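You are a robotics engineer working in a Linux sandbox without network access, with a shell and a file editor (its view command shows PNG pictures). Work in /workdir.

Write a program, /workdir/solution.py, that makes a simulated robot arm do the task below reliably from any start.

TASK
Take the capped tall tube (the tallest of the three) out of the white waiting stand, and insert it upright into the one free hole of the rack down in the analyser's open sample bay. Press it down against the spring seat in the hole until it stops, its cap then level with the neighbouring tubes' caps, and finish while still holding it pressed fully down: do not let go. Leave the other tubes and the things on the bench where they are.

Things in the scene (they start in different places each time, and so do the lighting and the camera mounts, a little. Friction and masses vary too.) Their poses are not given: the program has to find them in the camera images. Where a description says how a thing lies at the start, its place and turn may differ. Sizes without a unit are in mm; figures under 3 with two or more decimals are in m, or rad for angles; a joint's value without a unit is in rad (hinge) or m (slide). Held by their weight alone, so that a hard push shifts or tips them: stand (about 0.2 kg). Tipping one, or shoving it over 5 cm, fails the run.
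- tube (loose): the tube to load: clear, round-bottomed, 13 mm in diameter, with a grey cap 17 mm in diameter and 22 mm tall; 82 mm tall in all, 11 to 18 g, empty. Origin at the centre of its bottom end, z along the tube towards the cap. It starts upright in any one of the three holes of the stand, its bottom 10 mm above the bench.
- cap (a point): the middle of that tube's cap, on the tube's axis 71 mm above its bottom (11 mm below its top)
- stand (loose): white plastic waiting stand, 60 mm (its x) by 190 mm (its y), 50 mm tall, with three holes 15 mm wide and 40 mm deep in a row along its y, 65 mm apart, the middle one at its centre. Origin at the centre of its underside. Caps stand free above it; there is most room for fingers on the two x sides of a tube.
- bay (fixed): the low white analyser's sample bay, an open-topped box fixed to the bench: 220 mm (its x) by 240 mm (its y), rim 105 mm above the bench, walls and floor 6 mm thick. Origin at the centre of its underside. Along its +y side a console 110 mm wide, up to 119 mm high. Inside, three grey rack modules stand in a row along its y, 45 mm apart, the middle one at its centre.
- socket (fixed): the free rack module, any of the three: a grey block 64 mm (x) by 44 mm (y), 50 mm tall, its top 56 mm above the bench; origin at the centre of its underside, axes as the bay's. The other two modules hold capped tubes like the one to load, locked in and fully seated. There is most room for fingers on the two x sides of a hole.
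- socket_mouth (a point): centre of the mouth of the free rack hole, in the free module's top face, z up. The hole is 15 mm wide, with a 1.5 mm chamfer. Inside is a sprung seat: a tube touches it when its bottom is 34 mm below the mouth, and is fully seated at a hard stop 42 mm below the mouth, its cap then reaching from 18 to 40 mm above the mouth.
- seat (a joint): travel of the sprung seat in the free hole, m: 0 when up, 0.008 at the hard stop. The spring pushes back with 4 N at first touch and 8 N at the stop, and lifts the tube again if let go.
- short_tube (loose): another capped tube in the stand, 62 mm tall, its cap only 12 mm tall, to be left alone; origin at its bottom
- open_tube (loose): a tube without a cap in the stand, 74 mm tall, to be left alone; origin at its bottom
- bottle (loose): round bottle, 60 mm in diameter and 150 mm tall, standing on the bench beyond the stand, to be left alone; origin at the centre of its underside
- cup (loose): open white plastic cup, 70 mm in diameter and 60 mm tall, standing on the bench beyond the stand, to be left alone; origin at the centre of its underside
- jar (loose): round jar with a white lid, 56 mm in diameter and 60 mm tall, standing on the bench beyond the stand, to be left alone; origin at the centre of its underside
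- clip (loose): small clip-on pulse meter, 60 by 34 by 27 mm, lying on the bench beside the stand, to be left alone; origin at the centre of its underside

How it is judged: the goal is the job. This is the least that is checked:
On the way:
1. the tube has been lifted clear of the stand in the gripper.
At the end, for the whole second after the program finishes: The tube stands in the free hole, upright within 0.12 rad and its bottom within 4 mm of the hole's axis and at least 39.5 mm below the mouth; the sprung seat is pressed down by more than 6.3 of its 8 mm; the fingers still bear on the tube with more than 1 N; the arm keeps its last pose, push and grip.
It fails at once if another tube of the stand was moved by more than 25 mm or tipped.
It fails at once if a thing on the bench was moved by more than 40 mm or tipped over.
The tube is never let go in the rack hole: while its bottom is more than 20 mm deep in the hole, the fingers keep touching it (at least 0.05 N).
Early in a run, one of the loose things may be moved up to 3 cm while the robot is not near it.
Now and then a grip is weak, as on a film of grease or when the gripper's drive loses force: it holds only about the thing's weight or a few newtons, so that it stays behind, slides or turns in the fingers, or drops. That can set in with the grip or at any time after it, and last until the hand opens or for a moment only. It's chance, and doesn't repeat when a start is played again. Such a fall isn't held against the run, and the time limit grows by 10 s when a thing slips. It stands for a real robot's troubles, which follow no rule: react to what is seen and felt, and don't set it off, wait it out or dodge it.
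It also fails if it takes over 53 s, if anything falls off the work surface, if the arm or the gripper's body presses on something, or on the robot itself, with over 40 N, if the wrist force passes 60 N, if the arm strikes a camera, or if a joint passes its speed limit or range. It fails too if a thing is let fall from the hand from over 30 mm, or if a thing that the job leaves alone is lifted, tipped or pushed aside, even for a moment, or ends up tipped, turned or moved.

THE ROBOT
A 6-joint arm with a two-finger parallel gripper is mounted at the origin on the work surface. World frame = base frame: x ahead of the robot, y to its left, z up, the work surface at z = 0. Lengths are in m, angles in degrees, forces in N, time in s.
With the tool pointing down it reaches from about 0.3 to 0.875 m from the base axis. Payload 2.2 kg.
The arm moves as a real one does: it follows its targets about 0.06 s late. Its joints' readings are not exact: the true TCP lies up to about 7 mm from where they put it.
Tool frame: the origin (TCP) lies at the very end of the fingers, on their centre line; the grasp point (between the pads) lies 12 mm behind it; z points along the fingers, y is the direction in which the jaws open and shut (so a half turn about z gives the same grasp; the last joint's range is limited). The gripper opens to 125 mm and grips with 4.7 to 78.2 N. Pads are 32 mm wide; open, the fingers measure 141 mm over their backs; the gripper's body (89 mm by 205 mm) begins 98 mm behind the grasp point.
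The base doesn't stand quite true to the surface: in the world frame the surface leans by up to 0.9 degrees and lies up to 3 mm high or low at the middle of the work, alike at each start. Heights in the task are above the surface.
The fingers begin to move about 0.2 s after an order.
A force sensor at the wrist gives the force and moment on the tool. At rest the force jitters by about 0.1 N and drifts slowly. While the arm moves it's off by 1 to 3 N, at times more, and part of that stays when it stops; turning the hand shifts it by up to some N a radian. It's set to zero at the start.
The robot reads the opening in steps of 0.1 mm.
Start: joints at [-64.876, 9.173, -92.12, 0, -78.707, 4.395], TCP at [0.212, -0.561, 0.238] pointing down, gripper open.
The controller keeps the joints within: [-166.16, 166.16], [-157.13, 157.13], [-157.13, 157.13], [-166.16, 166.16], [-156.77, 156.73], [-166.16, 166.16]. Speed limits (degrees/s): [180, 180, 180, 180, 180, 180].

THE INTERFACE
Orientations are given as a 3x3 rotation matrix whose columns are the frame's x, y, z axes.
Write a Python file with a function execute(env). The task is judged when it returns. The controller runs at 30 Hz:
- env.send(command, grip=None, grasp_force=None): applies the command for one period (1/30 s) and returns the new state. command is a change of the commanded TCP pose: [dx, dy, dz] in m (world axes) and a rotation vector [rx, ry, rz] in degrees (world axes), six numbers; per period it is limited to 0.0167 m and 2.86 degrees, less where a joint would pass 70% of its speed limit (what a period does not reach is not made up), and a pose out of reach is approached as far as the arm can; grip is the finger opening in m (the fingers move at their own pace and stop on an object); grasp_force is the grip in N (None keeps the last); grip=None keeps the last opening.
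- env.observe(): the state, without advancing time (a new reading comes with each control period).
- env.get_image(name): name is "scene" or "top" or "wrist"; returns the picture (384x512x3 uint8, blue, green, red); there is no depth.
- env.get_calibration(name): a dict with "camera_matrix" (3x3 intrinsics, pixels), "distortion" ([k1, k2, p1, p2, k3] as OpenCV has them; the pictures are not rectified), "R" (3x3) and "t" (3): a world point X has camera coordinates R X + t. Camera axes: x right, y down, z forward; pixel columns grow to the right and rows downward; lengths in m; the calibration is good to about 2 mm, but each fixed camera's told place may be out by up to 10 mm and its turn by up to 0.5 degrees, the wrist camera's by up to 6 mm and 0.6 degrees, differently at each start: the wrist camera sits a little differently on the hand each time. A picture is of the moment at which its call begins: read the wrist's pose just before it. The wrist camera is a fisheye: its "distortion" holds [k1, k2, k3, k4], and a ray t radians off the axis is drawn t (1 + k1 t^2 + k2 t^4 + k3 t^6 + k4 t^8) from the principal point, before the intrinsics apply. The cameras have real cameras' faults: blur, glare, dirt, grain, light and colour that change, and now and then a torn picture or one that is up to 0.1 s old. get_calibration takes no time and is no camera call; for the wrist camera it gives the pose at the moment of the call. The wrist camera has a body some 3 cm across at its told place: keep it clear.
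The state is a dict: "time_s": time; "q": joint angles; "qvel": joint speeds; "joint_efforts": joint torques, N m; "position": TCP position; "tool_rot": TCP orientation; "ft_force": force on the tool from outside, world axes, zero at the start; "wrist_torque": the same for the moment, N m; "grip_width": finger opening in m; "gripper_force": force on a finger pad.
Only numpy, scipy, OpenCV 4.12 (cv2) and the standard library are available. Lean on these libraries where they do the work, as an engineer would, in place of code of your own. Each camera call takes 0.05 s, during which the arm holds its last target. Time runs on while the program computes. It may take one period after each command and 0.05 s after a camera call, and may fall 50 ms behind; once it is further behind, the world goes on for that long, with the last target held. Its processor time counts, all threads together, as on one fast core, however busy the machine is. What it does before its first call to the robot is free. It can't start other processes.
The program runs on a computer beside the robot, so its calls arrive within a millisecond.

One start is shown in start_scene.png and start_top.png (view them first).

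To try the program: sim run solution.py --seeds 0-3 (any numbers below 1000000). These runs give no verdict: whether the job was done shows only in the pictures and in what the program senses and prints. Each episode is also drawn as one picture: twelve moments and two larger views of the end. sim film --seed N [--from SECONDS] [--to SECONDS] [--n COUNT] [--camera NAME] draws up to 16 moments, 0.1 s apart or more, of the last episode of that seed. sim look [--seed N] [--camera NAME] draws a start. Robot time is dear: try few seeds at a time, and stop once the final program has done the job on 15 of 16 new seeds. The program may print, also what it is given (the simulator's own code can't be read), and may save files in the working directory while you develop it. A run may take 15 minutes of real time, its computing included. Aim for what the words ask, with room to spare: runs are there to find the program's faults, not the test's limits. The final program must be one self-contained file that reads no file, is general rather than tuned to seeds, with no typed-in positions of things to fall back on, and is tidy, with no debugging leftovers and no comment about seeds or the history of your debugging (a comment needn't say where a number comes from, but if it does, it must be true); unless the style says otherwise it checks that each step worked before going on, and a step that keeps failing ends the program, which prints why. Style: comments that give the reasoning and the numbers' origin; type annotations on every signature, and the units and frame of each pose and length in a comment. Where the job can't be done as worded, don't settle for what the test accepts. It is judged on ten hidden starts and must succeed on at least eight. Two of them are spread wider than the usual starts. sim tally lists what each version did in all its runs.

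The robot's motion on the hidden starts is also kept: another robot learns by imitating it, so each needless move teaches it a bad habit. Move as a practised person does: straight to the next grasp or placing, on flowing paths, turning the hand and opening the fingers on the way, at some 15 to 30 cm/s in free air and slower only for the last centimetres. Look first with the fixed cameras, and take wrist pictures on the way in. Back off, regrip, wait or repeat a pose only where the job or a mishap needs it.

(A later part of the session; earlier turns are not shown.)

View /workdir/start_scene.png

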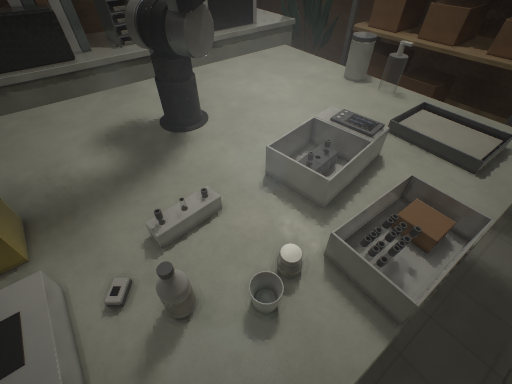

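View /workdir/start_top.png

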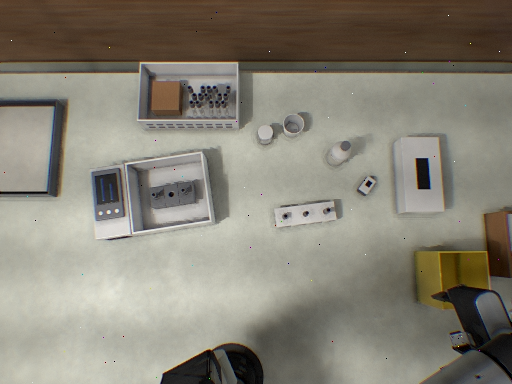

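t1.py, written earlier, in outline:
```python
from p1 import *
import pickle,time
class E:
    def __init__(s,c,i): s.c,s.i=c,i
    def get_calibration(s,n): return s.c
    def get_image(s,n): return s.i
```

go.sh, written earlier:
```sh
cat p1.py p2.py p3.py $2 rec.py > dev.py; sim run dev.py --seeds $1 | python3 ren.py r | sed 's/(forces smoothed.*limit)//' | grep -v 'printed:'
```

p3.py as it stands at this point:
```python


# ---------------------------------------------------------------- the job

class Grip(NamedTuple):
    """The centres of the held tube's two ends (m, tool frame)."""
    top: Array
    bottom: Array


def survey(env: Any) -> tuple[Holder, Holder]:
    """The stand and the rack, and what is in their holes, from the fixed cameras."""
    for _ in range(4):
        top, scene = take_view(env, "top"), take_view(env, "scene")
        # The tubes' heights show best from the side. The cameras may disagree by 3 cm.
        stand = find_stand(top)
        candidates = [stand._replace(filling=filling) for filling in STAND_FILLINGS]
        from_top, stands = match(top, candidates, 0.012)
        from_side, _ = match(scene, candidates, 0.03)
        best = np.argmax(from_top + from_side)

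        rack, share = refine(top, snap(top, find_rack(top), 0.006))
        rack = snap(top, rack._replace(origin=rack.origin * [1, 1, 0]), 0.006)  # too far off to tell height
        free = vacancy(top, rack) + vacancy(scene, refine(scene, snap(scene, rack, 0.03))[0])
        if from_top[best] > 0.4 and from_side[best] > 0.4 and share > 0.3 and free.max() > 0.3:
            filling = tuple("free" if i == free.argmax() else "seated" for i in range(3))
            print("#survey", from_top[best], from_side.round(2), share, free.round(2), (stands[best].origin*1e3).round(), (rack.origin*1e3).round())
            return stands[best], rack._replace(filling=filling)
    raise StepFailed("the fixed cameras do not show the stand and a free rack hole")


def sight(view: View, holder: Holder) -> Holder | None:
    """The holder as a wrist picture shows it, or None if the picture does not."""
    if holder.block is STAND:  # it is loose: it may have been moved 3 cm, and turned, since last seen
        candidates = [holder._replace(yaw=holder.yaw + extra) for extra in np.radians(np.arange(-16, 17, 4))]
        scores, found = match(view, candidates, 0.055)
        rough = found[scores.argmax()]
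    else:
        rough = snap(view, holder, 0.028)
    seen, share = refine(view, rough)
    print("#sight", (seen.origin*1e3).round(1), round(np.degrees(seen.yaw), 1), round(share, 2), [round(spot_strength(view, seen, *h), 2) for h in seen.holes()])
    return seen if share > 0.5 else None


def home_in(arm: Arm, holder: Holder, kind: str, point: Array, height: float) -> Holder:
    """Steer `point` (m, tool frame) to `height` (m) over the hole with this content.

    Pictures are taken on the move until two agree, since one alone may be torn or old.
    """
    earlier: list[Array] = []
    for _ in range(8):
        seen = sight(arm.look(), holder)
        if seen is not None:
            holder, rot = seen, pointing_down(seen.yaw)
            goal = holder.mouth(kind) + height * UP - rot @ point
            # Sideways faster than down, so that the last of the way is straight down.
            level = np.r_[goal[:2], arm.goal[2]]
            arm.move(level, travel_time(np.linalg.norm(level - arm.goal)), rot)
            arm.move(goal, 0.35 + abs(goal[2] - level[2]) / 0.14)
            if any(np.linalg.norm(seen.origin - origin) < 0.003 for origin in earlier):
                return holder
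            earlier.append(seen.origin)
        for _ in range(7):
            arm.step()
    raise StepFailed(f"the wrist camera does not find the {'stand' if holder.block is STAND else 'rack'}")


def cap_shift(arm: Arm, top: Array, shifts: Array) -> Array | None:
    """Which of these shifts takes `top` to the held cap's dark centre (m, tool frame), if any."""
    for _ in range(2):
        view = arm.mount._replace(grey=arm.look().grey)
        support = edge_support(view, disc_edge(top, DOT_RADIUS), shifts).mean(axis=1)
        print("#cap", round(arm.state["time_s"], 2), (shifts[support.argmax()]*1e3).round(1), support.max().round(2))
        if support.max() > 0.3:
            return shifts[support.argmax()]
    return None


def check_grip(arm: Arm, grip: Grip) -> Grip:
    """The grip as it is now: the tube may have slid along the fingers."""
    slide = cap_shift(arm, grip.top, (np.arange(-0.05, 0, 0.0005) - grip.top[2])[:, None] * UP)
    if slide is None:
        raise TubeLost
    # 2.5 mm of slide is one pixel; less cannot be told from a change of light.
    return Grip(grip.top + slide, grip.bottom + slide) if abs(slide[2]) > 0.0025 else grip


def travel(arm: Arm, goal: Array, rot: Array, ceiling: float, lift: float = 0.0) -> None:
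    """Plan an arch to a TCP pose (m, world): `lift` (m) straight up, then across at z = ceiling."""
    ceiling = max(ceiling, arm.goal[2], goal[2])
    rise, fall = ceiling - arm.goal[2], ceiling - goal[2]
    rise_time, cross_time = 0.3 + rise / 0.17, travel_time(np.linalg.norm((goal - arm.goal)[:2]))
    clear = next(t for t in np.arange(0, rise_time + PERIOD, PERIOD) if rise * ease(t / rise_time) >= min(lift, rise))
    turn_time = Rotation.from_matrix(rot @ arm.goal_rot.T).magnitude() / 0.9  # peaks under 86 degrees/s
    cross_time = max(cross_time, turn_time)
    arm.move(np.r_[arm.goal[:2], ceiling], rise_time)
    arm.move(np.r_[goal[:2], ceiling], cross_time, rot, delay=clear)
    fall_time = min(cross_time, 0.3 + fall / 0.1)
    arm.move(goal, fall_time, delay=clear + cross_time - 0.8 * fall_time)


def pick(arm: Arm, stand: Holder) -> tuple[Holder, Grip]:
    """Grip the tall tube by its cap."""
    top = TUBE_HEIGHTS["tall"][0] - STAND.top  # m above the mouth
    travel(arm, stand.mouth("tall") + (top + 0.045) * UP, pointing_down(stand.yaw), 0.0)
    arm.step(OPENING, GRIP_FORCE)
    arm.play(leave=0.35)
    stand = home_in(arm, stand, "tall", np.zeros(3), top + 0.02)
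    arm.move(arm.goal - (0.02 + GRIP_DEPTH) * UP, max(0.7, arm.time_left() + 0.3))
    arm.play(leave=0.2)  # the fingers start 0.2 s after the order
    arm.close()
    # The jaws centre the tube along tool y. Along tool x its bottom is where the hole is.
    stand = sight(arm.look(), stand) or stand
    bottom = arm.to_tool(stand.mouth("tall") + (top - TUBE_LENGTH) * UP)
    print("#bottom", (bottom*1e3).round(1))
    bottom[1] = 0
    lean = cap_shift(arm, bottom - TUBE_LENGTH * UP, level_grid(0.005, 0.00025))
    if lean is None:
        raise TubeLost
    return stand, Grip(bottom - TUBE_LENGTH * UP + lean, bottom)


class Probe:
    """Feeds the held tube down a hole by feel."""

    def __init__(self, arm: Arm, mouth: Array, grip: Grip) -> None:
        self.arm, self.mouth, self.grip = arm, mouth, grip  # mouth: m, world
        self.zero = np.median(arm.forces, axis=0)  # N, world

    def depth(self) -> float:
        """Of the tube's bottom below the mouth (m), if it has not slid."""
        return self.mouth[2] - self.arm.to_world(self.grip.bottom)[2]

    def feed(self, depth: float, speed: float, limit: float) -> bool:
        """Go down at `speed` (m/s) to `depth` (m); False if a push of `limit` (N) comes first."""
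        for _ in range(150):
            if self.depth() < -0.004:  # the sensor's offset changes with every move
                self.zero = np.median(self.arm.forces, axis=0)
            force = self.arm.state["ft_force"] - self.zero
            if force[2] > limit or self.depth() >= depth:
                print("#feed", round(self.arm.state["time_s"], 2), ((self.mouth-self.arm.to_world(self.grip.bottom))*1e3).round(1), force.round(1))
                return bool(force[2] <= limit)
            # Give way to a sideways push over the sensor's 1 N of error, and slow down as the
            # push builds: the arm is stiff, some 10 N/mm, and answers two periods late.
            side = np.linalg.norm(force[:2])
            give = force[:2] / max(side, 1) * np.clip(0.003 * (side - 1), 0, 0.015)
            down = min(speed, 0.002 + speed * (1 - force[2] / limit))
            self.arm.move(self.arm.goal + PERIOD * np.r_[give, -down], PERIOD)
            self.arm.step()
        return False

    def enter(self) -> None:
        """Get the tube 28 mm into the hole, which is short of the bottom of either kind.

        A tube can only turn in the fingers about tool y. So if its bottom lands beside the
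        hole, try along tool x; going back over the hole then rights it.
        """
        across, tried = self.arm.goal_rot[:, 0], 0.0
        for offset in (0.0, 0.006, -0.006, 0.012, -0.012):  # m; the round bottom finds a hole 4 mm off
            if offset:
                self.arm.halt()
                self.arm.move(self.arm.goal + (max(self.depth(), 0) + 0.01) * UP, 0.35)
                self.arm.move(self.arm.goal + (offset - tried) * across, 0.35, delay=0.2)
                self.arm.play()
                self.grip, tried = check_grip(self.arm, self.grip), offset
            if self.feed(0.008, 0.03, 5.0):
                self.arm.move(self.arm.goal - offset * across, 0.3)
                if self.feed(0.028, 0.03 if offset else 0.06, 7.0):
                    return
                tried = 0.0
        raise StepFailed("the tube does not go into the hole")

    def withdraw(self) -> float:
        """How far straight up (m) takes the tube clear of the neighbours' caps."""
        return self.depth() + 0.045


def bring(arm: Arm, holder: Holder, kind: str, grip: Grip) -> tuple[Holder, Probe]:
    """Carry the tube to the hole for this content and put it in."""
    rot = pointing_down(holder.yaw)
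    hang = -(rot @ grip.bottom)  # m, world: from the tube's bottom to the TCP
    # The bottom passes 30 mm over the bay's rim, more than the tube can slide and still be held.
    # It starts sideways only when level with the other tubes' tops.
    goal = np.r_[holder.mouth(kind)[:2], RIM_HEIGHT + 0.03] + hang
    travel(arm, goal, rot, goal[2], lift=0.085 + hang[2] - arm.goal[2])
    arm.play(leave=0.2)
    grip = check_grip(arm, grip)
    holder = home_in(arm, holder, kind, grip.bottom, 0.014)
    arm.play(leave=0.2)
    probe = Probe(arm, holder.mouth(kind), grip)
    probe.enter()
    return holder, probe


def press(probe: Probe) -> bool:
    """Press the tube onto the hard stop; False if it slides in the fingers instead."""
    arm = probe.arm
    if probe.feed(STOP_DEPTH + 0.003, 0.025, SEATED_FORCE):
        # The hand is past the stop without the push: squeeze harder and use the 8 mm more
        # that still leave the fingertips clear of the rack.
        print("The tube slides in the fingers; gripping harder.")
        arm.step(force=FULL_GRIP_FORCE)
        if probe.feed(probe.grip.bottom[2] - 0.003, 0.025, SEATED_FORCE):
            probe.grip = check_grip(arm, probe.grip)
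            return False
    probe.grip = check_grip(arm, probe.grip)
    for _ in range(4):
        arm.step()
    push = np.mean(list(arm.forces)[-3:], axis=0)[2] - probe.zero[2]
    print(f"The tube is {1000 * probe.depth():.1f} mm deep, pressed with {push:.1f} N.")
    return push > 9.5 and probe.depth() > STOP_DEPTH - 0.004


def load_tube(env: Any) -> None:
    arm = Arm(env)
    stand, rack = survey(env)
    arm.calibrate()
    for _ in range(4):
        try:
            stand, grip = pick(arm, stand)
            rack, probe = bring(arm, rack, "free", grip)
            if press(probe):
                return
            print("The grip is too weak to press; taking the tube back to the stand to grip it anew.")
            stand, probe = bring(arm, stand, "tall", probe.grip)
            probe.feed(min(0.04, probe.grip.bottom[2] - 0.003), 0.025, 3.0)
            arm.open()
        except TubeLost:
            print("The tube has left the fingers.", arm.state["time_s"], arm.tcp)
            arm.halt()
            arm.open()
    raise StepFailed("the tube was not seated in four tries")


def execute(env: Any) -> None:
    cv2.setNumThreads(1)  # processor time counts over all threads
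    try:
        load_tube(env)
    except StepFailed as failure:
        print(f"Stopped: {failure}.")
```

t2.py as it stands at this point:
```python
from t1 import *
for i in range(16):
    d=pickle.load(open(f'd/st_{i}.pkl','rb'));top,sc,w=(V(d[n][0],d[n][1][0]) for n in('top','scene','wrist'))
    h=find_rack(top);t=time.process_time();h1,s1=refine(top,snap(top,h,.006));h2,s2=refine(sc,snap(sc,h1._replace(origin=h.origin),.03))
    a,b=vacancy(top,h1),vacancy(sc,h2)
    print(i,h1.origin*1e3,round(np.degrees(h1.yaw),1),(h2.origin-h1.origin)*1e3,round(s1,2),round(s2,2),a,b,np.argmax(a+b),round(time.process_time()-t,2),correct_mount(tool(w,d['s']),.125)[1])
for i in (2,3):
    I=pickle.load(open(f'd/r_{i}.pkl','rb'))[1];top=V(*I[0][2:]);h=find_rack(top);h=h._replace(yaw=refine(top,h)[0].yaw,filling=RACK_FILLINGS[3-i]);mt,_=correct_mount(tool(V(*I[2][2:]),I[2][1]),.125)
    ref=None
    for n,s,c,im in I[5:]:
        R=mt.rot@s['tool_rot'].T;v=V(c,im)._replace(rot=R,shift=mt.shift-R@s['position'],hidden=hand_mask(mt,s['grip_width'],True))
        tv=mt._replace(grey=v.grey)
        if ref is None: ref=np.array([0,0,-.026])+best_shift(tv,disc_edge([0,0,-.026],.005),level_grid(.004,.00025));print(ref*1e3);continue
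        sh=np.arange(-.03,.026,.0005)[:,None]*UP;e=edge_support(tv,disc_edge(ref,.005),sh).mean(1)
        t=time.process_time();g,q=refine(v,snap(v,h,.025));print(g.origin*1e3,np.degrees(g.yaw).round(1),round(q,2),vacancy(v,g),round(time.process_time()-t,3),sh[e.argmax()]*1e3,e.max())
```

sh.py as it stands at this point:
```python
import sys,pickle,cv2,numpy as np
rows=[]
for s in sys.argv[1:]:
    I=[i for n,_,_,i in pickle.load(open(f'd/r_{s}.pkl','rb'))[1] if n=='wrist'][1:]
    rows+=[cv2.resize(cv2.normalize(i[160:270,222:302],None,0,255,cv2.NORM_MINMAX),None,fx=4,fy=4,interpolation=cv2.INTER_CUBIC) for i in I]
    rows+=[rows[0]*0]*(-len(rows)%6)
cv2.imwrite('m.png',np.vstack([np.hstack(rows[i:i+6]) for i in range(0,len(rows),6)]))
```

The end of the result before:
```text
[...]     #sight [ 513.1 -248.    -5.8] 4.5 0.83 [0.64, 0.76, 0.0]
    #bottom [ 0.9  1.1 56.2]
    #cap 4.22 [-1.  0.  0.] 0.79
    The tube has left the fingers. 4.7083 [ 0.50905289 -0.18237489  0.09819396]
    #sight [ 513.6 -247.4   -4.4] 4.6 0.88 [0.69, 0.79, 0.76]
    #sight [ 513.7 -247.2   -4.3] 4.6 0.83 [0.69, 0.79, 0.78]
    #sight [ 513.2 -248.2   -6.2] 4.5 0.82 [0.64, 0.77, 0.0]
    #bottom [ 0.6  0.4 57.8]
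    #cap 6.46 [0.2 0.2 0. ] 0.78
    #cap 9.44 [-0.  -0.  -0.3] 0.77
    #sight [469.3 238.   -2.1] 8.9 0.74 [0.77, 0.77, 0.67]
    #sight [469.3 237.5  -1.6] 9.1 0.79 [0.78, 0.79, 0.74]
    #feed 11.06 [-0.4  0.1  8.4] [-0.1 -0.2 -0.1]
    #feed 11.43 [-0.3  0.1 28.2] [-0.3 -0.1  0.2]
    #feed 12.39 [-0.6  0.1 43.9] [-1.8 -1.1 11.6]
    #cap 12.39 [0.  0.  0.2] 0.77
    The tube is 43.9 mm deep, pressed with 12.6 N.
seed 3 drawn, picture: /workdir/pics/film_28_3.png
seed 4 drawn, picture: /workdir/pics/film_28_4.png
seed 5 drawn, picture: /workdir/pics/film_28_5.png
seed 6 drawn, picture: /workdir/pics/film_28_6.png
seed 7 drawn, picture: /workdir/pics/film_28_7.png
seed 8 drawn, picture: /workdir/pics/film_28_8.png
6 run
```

```bash
cd /workdir; python3 - <<'E'
s=open('p3.py').read()
s=s.replace('''    return seen if share > 0.5 else None
''','''    if holder.block is STAND and spot_strength(view, seen, *seen.holes()[seen.filling.index("tall")]) < 0.3:
        return None
    # Bench and arm together cannot put it 15 mm high or low.
    return seen if share > 0.45 and abs(seen.origin[2]) < 0.015 else None
''')
s=s.replace('''    stand = sight(arm.look(), stand) or stand
''','')
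open('p3.py','w').write(s)
E
cat p1.py p2.py p3.py > lib.py; cat > t3.py <<'E'
import lib,io,contextlib
from t1 import V,tool,pickle,time
from lib import *
lib.print=lambda *a:None
rng=np.random.default_rng(0)
import sys
for i in sys.argv[1:]:
    log,I=pickle.load(open(f'd/r_{i}.pkl','rb'))
    class En:
        def get_calibration(s,n): return next(x for x in I if x[0]==n)[2]
        def get_image(s,n): return next(x for x in I if x[0]==n)[3]
    st,rk=survey(En())[:2];W=[x for x in I if x[0]=='wrist'];mt,_=correct_mount(tool(V(*W[0][2:]),W[0][1]),.125)
    n,s,c,im=W[1];R=mt.rot@s['tool_rot'].T;v=V(c,im)._replace(rot=R,shift=mt.shift-R@s['position'],hidden=hand_mask(mt,s['grip_width'],False))
    ref=sight(v,st);E=[];t=time.process_time()
    for k in range(40):
        a=rng.uniform(0,7);g=sight(v,st._replace(origin=st.origin+.033*np.array([np.cos(a),np.sin(a),0]),yaw=st.yaw+rng.uniform(-.25,.25)))
        E.append(np.nan if g is None else np.linalg.norm(g.mouth('tall')-ref.mouth('tall'))*1e3)
    print(i,st.filling,'none',np.isnan(E).sum(),'max',np.nanmax(E).round(1),'ms',round((time.process_time()-t)/40*1e3),'z',s['position'][2].round(3))
E
OMP_NUM_THREADS=1 python3 t3.py 2 3 4 5 6 7 8; python3 -c "
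import pickle,numpy as np
log,I=pickle.load(open('d/r_8.pkl','rb'))
for c,g,s in log:
    if 3.9<s['time_s']<4.9: print(round(s['time_s'],2),g,s['position'][2].round(4),round(s['grip_width'],4),round(s['gripper_force'],1),s['ft_force'].round(1))"; python3 sh.py 5 7 8
```

View /workdir/pics/film_28_8.png

```text
2 ('short', 'open', 'tall') none 0 max 0.3 ms 25 z 0.158
3 ('open', 'short', 'tall') none 0 max 0.2 ms 26 z 0.161
4 ('short', 'open', 'tall') none 0 max 0.2 ms 26 z 0.162
5 ('tall', 'short', 'open') none 7 max 10.4 ms 25 z 0.16
6 ('short', 'tall', 'open') none 0 max 0.8 ms 28 z 0.157
7 ('tall', 'short', 'open') none 11 max 19.9 ms 25 z 0.157
8 ('open', 'short', 'tall') none 0 max 0.5 ms 27 z 0.161
3.91 None 0.0609 0.05 0.0 [ 0.1  0.1 -0.8]
3.94 None 0.0601 0.05 0.0 [-0.   0.2 -0.9]
3.98 None 0.0599 0.0469 0.0 [-0.4  0.5 -0.6]
4.01 None 0.0602 0.0407 0.0 [-0.6  0.3  0. ]
4.04 None 0.0605 0.033 0.0 [-0.   0.4  0.6]
4.08 None 0.0606 0.0244 0.0 [0.1 0.1 0.7]
4.11 None 0.0603 0.0161 41.6 [-0.8  0.1  0.4]
4.14 None 0.0602 0.0157 45.0 [-0.3  0.2  0.8]
4.17 None 0.0604 0.0157 45.0 [-0.5  0.2  0.2]
4.31 None 0.0604 0.0156 45.0 [-0.2  0.2  0.1]
4.34 None 0.0605 0.016 14.2 [-0.4  0.2 -0.4]
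4.38 None 0.0606 0.0165 4.4 [-0.   0.1 -1. ]
4.41 None 0.0612 0.0168 1.3 [ 0.3  0.2 -1. ]
4.44 None 0.0626 0.0168 0.8 [-0.1 -0.1 -1.3]
4.47 None 0.0648 0.017 0.7 [-1.2  0.1 -1.5]
4.51 None 0.0679 0.017 0.7 [-0.2 -0.1 -1.3]
4.54 None 0.0719 0.017 0.7 [-0.3  0.5 -1.3]
4.58 None 0.0765 0.0168 0.7 [-0.1  0.2 -0.6]
4.61 None 0.0816 0.0168 0.7 [-0.2  0.3  0.1]
4.64 None 0.0869 0.0164 0.4 [ 0.2  0.  -0.3]
4.67 None 0.0925 0.0107 0.0 [0.2 0.8 0. ]
4.71 None 0.0982 0.0053 0.0 [-0.3  0.3 -0.7]
4.74 0.05 0.1041 0.0026 0.0 [ 0.1  0.5 -0.9]
4.78 0.05 0.1099 0.0014 0.0 [-0.2  0.6 -0.1]
4.81 0.05 0.1154 0.0006 0.0 [-0.2  0.5  1.1]
4.84 0.05 0.1198 0.0004 0.0 [0.4 0.6 2.5]
4.88 0.05 0.1229 0.0004 0.0 [0.7 0.3 2.3]
```

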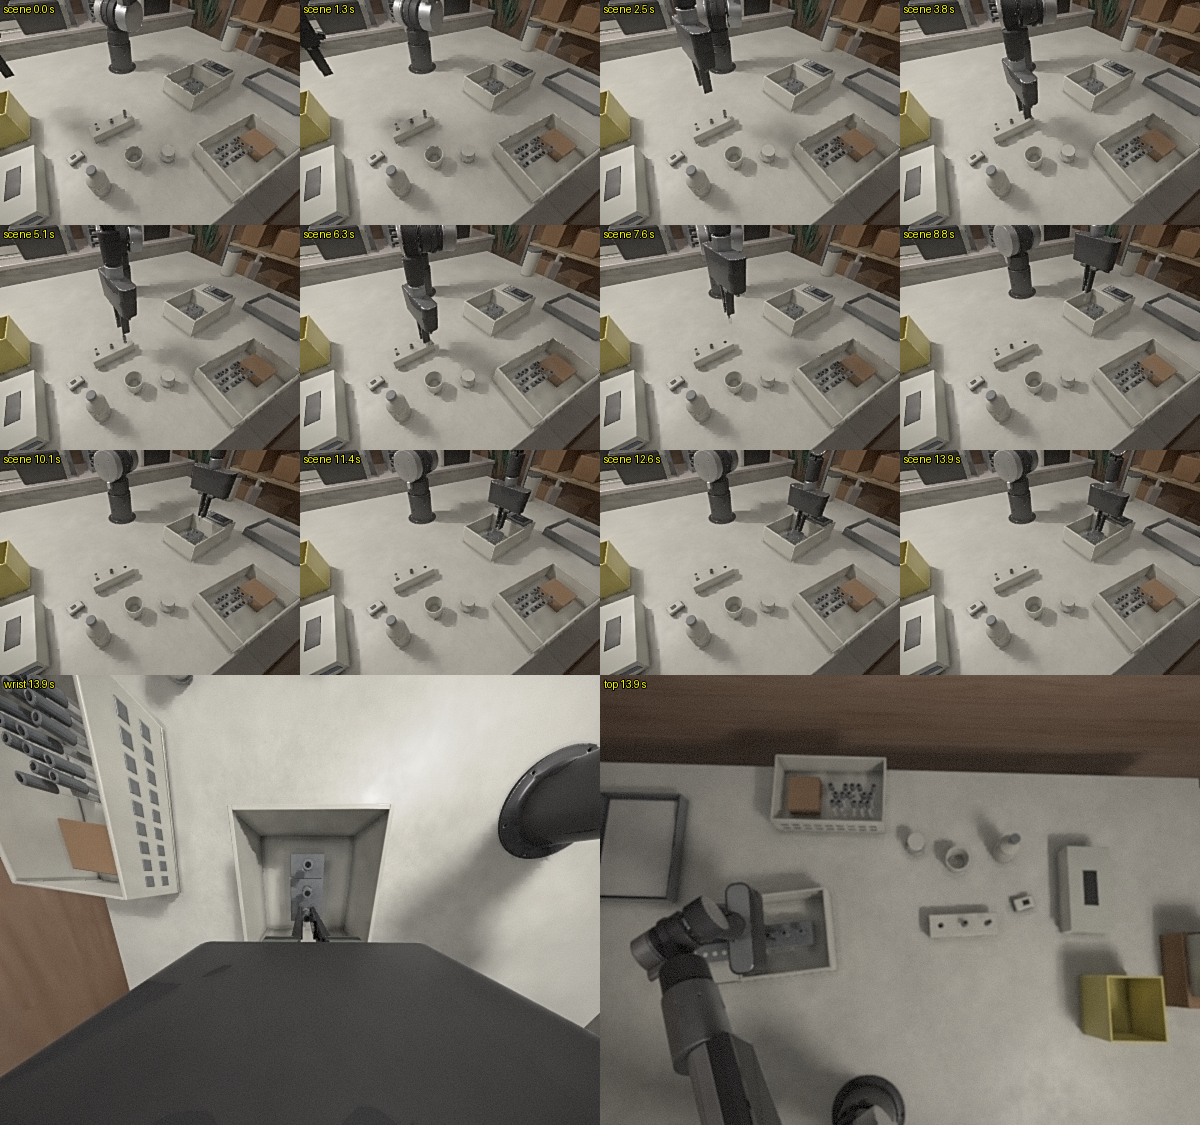

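```bash
cd /workdir; python3 - <<'E'
s=open('p3.py').read()
s=s.replace('''        rough = found[scores.argmax()]
''','''        # The spots give the place; the long edges tell the turn better.
        found = [snap(view, candidate, 0.003) for candidate in found]
        edges = [edge_support(view, placed(holder_outline(c), c), np.zeros((1, 3))).mean() for c in found]
        rough = found[np.argmax(scores + 2 * np.array(edges))]
''')
s=s.replace('''    earlier: list[Array] = []
    for _ in range(8):
        seen = sight(arm.look(), holder)
        if seen is not None:
            holder, rot = seen, pointing_down(seen.yaw)
''','''    origins: list[Array] = []
    for _ in range(8):
        seen = sight(arm.look(), holder)
        if seen is not None:
            origins.append(seen.origin)
            # Height is seen half as well as place.
            agreeing = [o for o in origins if np.linalg.norm((o - seen.origin) * [1, 1, 0.5]) < 0.002]
            holder, rot = seen._replace(origin=np.mean(agreeing, axis=0)), pointing_down(seen.yaw)
''').replace('''            if any(np.linalg.norm(seen.origin - origin) < 0.003 for origin in earlier):
                return holder
            earlier.append(seen.origin)
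''','''            if len(agreeing) > 1:
                return holder
''')
s=s.replace('''    travel(arm, stand.mouth("tall") + (top + 0.045) * UP, pointing_down(stand.yaw), 0.0)
    arm.step(OPENING, GRIP_FORCE)
    arm.play(leave=0.35)
''','''    # The gripper's body hides what is over 34 degrees ahead of the camera, which trails the
    # TCP by 76 mm: come in high enough to see the stand's far end.
    ahead = STAND.half[1] - stand.holes()[stand.filling.index("tall")][0]
    height = max(top + 0.045, (ahead + 0.085) / np.tan(np.radians(34)) + arm.mount.eye()[2])
    travel(arm, stand.mouth("tall") + height * UP, pointing_down(stand.yaw), 0.0)
    arm.step(OPENING, GRIP_FORCE)
    arm.play(leave=0.2)
''')
open('p3.py','w').write(s)
E
cat p1.py p2.py p3.py > lib.py; OMP_NUM_THREADS=1 python3 t3.py 4 5 6 7
cat > drop.py <<'E'

_D={}
def _fault(s,c,grip,force):
    st=s.e.observe()
    if 'y' not in _D and st['gripper_force']>20: _D['y']=st['position'][1]+np.random.uniform(.02,.33)
    if 'y' in _D and 'n' not in _D and st['position'][1]>_D['y']: _D['n']=0;print('#DROP',st['position'].round(3))
    if 'n' in _D:
        _D['n']+=1
        if _D['n']==1: grip=.019
        if _D['n']==6 and grip is None: grip=0.
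    return c,grip,force
E
cat drop.py - > stub.py <<'E'
def load_tube(env):
    arm = Arm(env); stand, rack = survey(env); arm.calibrate()
    try:
        stand, grip = pick(arm, stand); bring(arm, rack, "free", grip)
    except TubeLost:
        arm.halt(); arm.open(); travel(arm,arm.goal+[0,.07,0],arm.goal_rot,0); arm.play()
        for k in range(2):
            for _ in range(20): arm.step()
            arm.look();take_view(env,'top');take_view(env,'scene')
E
bash go.sh 20-23 stub.py | grep -v drawn; python3 -c "
import pickle,cv2,numpy as np
R=[]
for s in range(20,24):
    I=[x[3] for x in pickle.load(open(f'd/r_{s}.pkl','rb'))[1]]
    R.append(np.hstack([cv2.normalize(i,None,0,255,cv2.NORM_MINMAX) for i in [I[-6]]+I[-3:]]))
cv2.imwrite('m.png',np.vstack(R))"
```

View /workdir/m.png

```text
4 ('short', 'open', 'tall') none 0 max 0.2 ms 33 z 0.162
5 ('tall', 'short', 'open') none 0 max 1.3 ms 32 z 0.16
6 ('short', 'tall', 'open') none 0 max 1.0 ms 36 z 0.157
7 ('tall', 'short', 'open') none 0 max 0.8 ms 37 z 0.157
seed 20: ran (10.65 s, 0.38 s of it while the program computed)
  peaks : {'wrist_N': 2.47, 'joint_speed': 0.29}
    #survey 0.7424301505088806 [0.47 0.52 0.51 0.8  0.41 0.43] 0.7461928934010152 [ 1.66 -1.68 -1.42] [ 594. -252.    0.] [637. 140.   0.]
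    #sight [ 592.2 -239.3   -5.5] -18.8 0.92 [0.81, 0.8, 0.79]
    #sight [ 592.2 -239.6   -5.2] -18.9 0.86 [0.78, 0.76, 0.78]
    #bottom [ 0.4  0.4 56.2]
    #cap 4.7 [-0.5  0.   0. ] 0.78
    #DROP [ 0.626 -0.04   0.193]
seed 21: ran (10.34 s, 0.34 s of it while the program computed)
  peaks : {'wrist_N': 2.48, 'joint_speed': 0.29}
    #survey 0.7349465489387512 [0.39 0.3  0.68 0.39 0.28 0.34] 0.5736040609137056 [-0.84 -1.05  1.5 ] [ 462. -234.    0.] [485. 246.   0.]
    #sight [ 452.  -237.4   -3.4] 19.3 0.71 [0.79, 0.79, 0.78]
    #sight [ 452.1 -237.9   -3. ] 18.9 0.79 [0.77, 0.81, 0.77]
    #bottom [-0.4  0.1 56.1]
    #cap 4.03 [-0.5 -0.2  0. ] 0.79
    #DROP [ 0.47  -0.035  0.194]
seed 22: ran (11.26 s, 0.39 s of it while the program computed)
  peaks : {'wrist_N': 2.7, 'joint_speed': 0.3}
    #survey 0.7293891310691833 [0.42 0.75 0.36 0.48 0.44 0.37] 0.6040609137055838 [-1.06  1.57 -0.89] [ 537. -150.    0.] [573. 216.   0.]
    #sight [ 537.7 -141.7   -2.7] -15.0 0.8 [0.72, 0.76, 0.62]
    #sight [ 537.8 -141.5   -4.1] -15.7 0.82 [0.72, 0.73, 0.0]
    #bottom [-0.   0.9 56.8]
    #cap 4.61 [ 1.2 -0.5  0. ] 0.61
    #DROP [0.558 0.106 0.192]
seed 23: ran (9.73 s, 0.37 s of it while the program computed)
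  peaks : {'wrist_N': 2.59, 'joint_speed': 0.27}
    #survey 0.6188982129096985 [0.43 0.29 0.71 0.44 0.34 0.37] 0.5989847715736041 [-1.7  -1.28  1.53] [ 414. -258.    0.] [478. 197.   0.]
    #sight [ 412.1 -249.2   -2.3] 8.1 0.95 [0.75, 0.76, 0.79]
    #sight [ 412.1 -249.3   -2.3] 8.1 0.89 [0.74, 0.77, 0.78]
    #bottom [-0.2  0.2 56.1]
    #cap 3.85 [ 1.5 -0.5  0. ] 0.79
    #DROP [ 0.428 -0.157  0.193]
4 run
```

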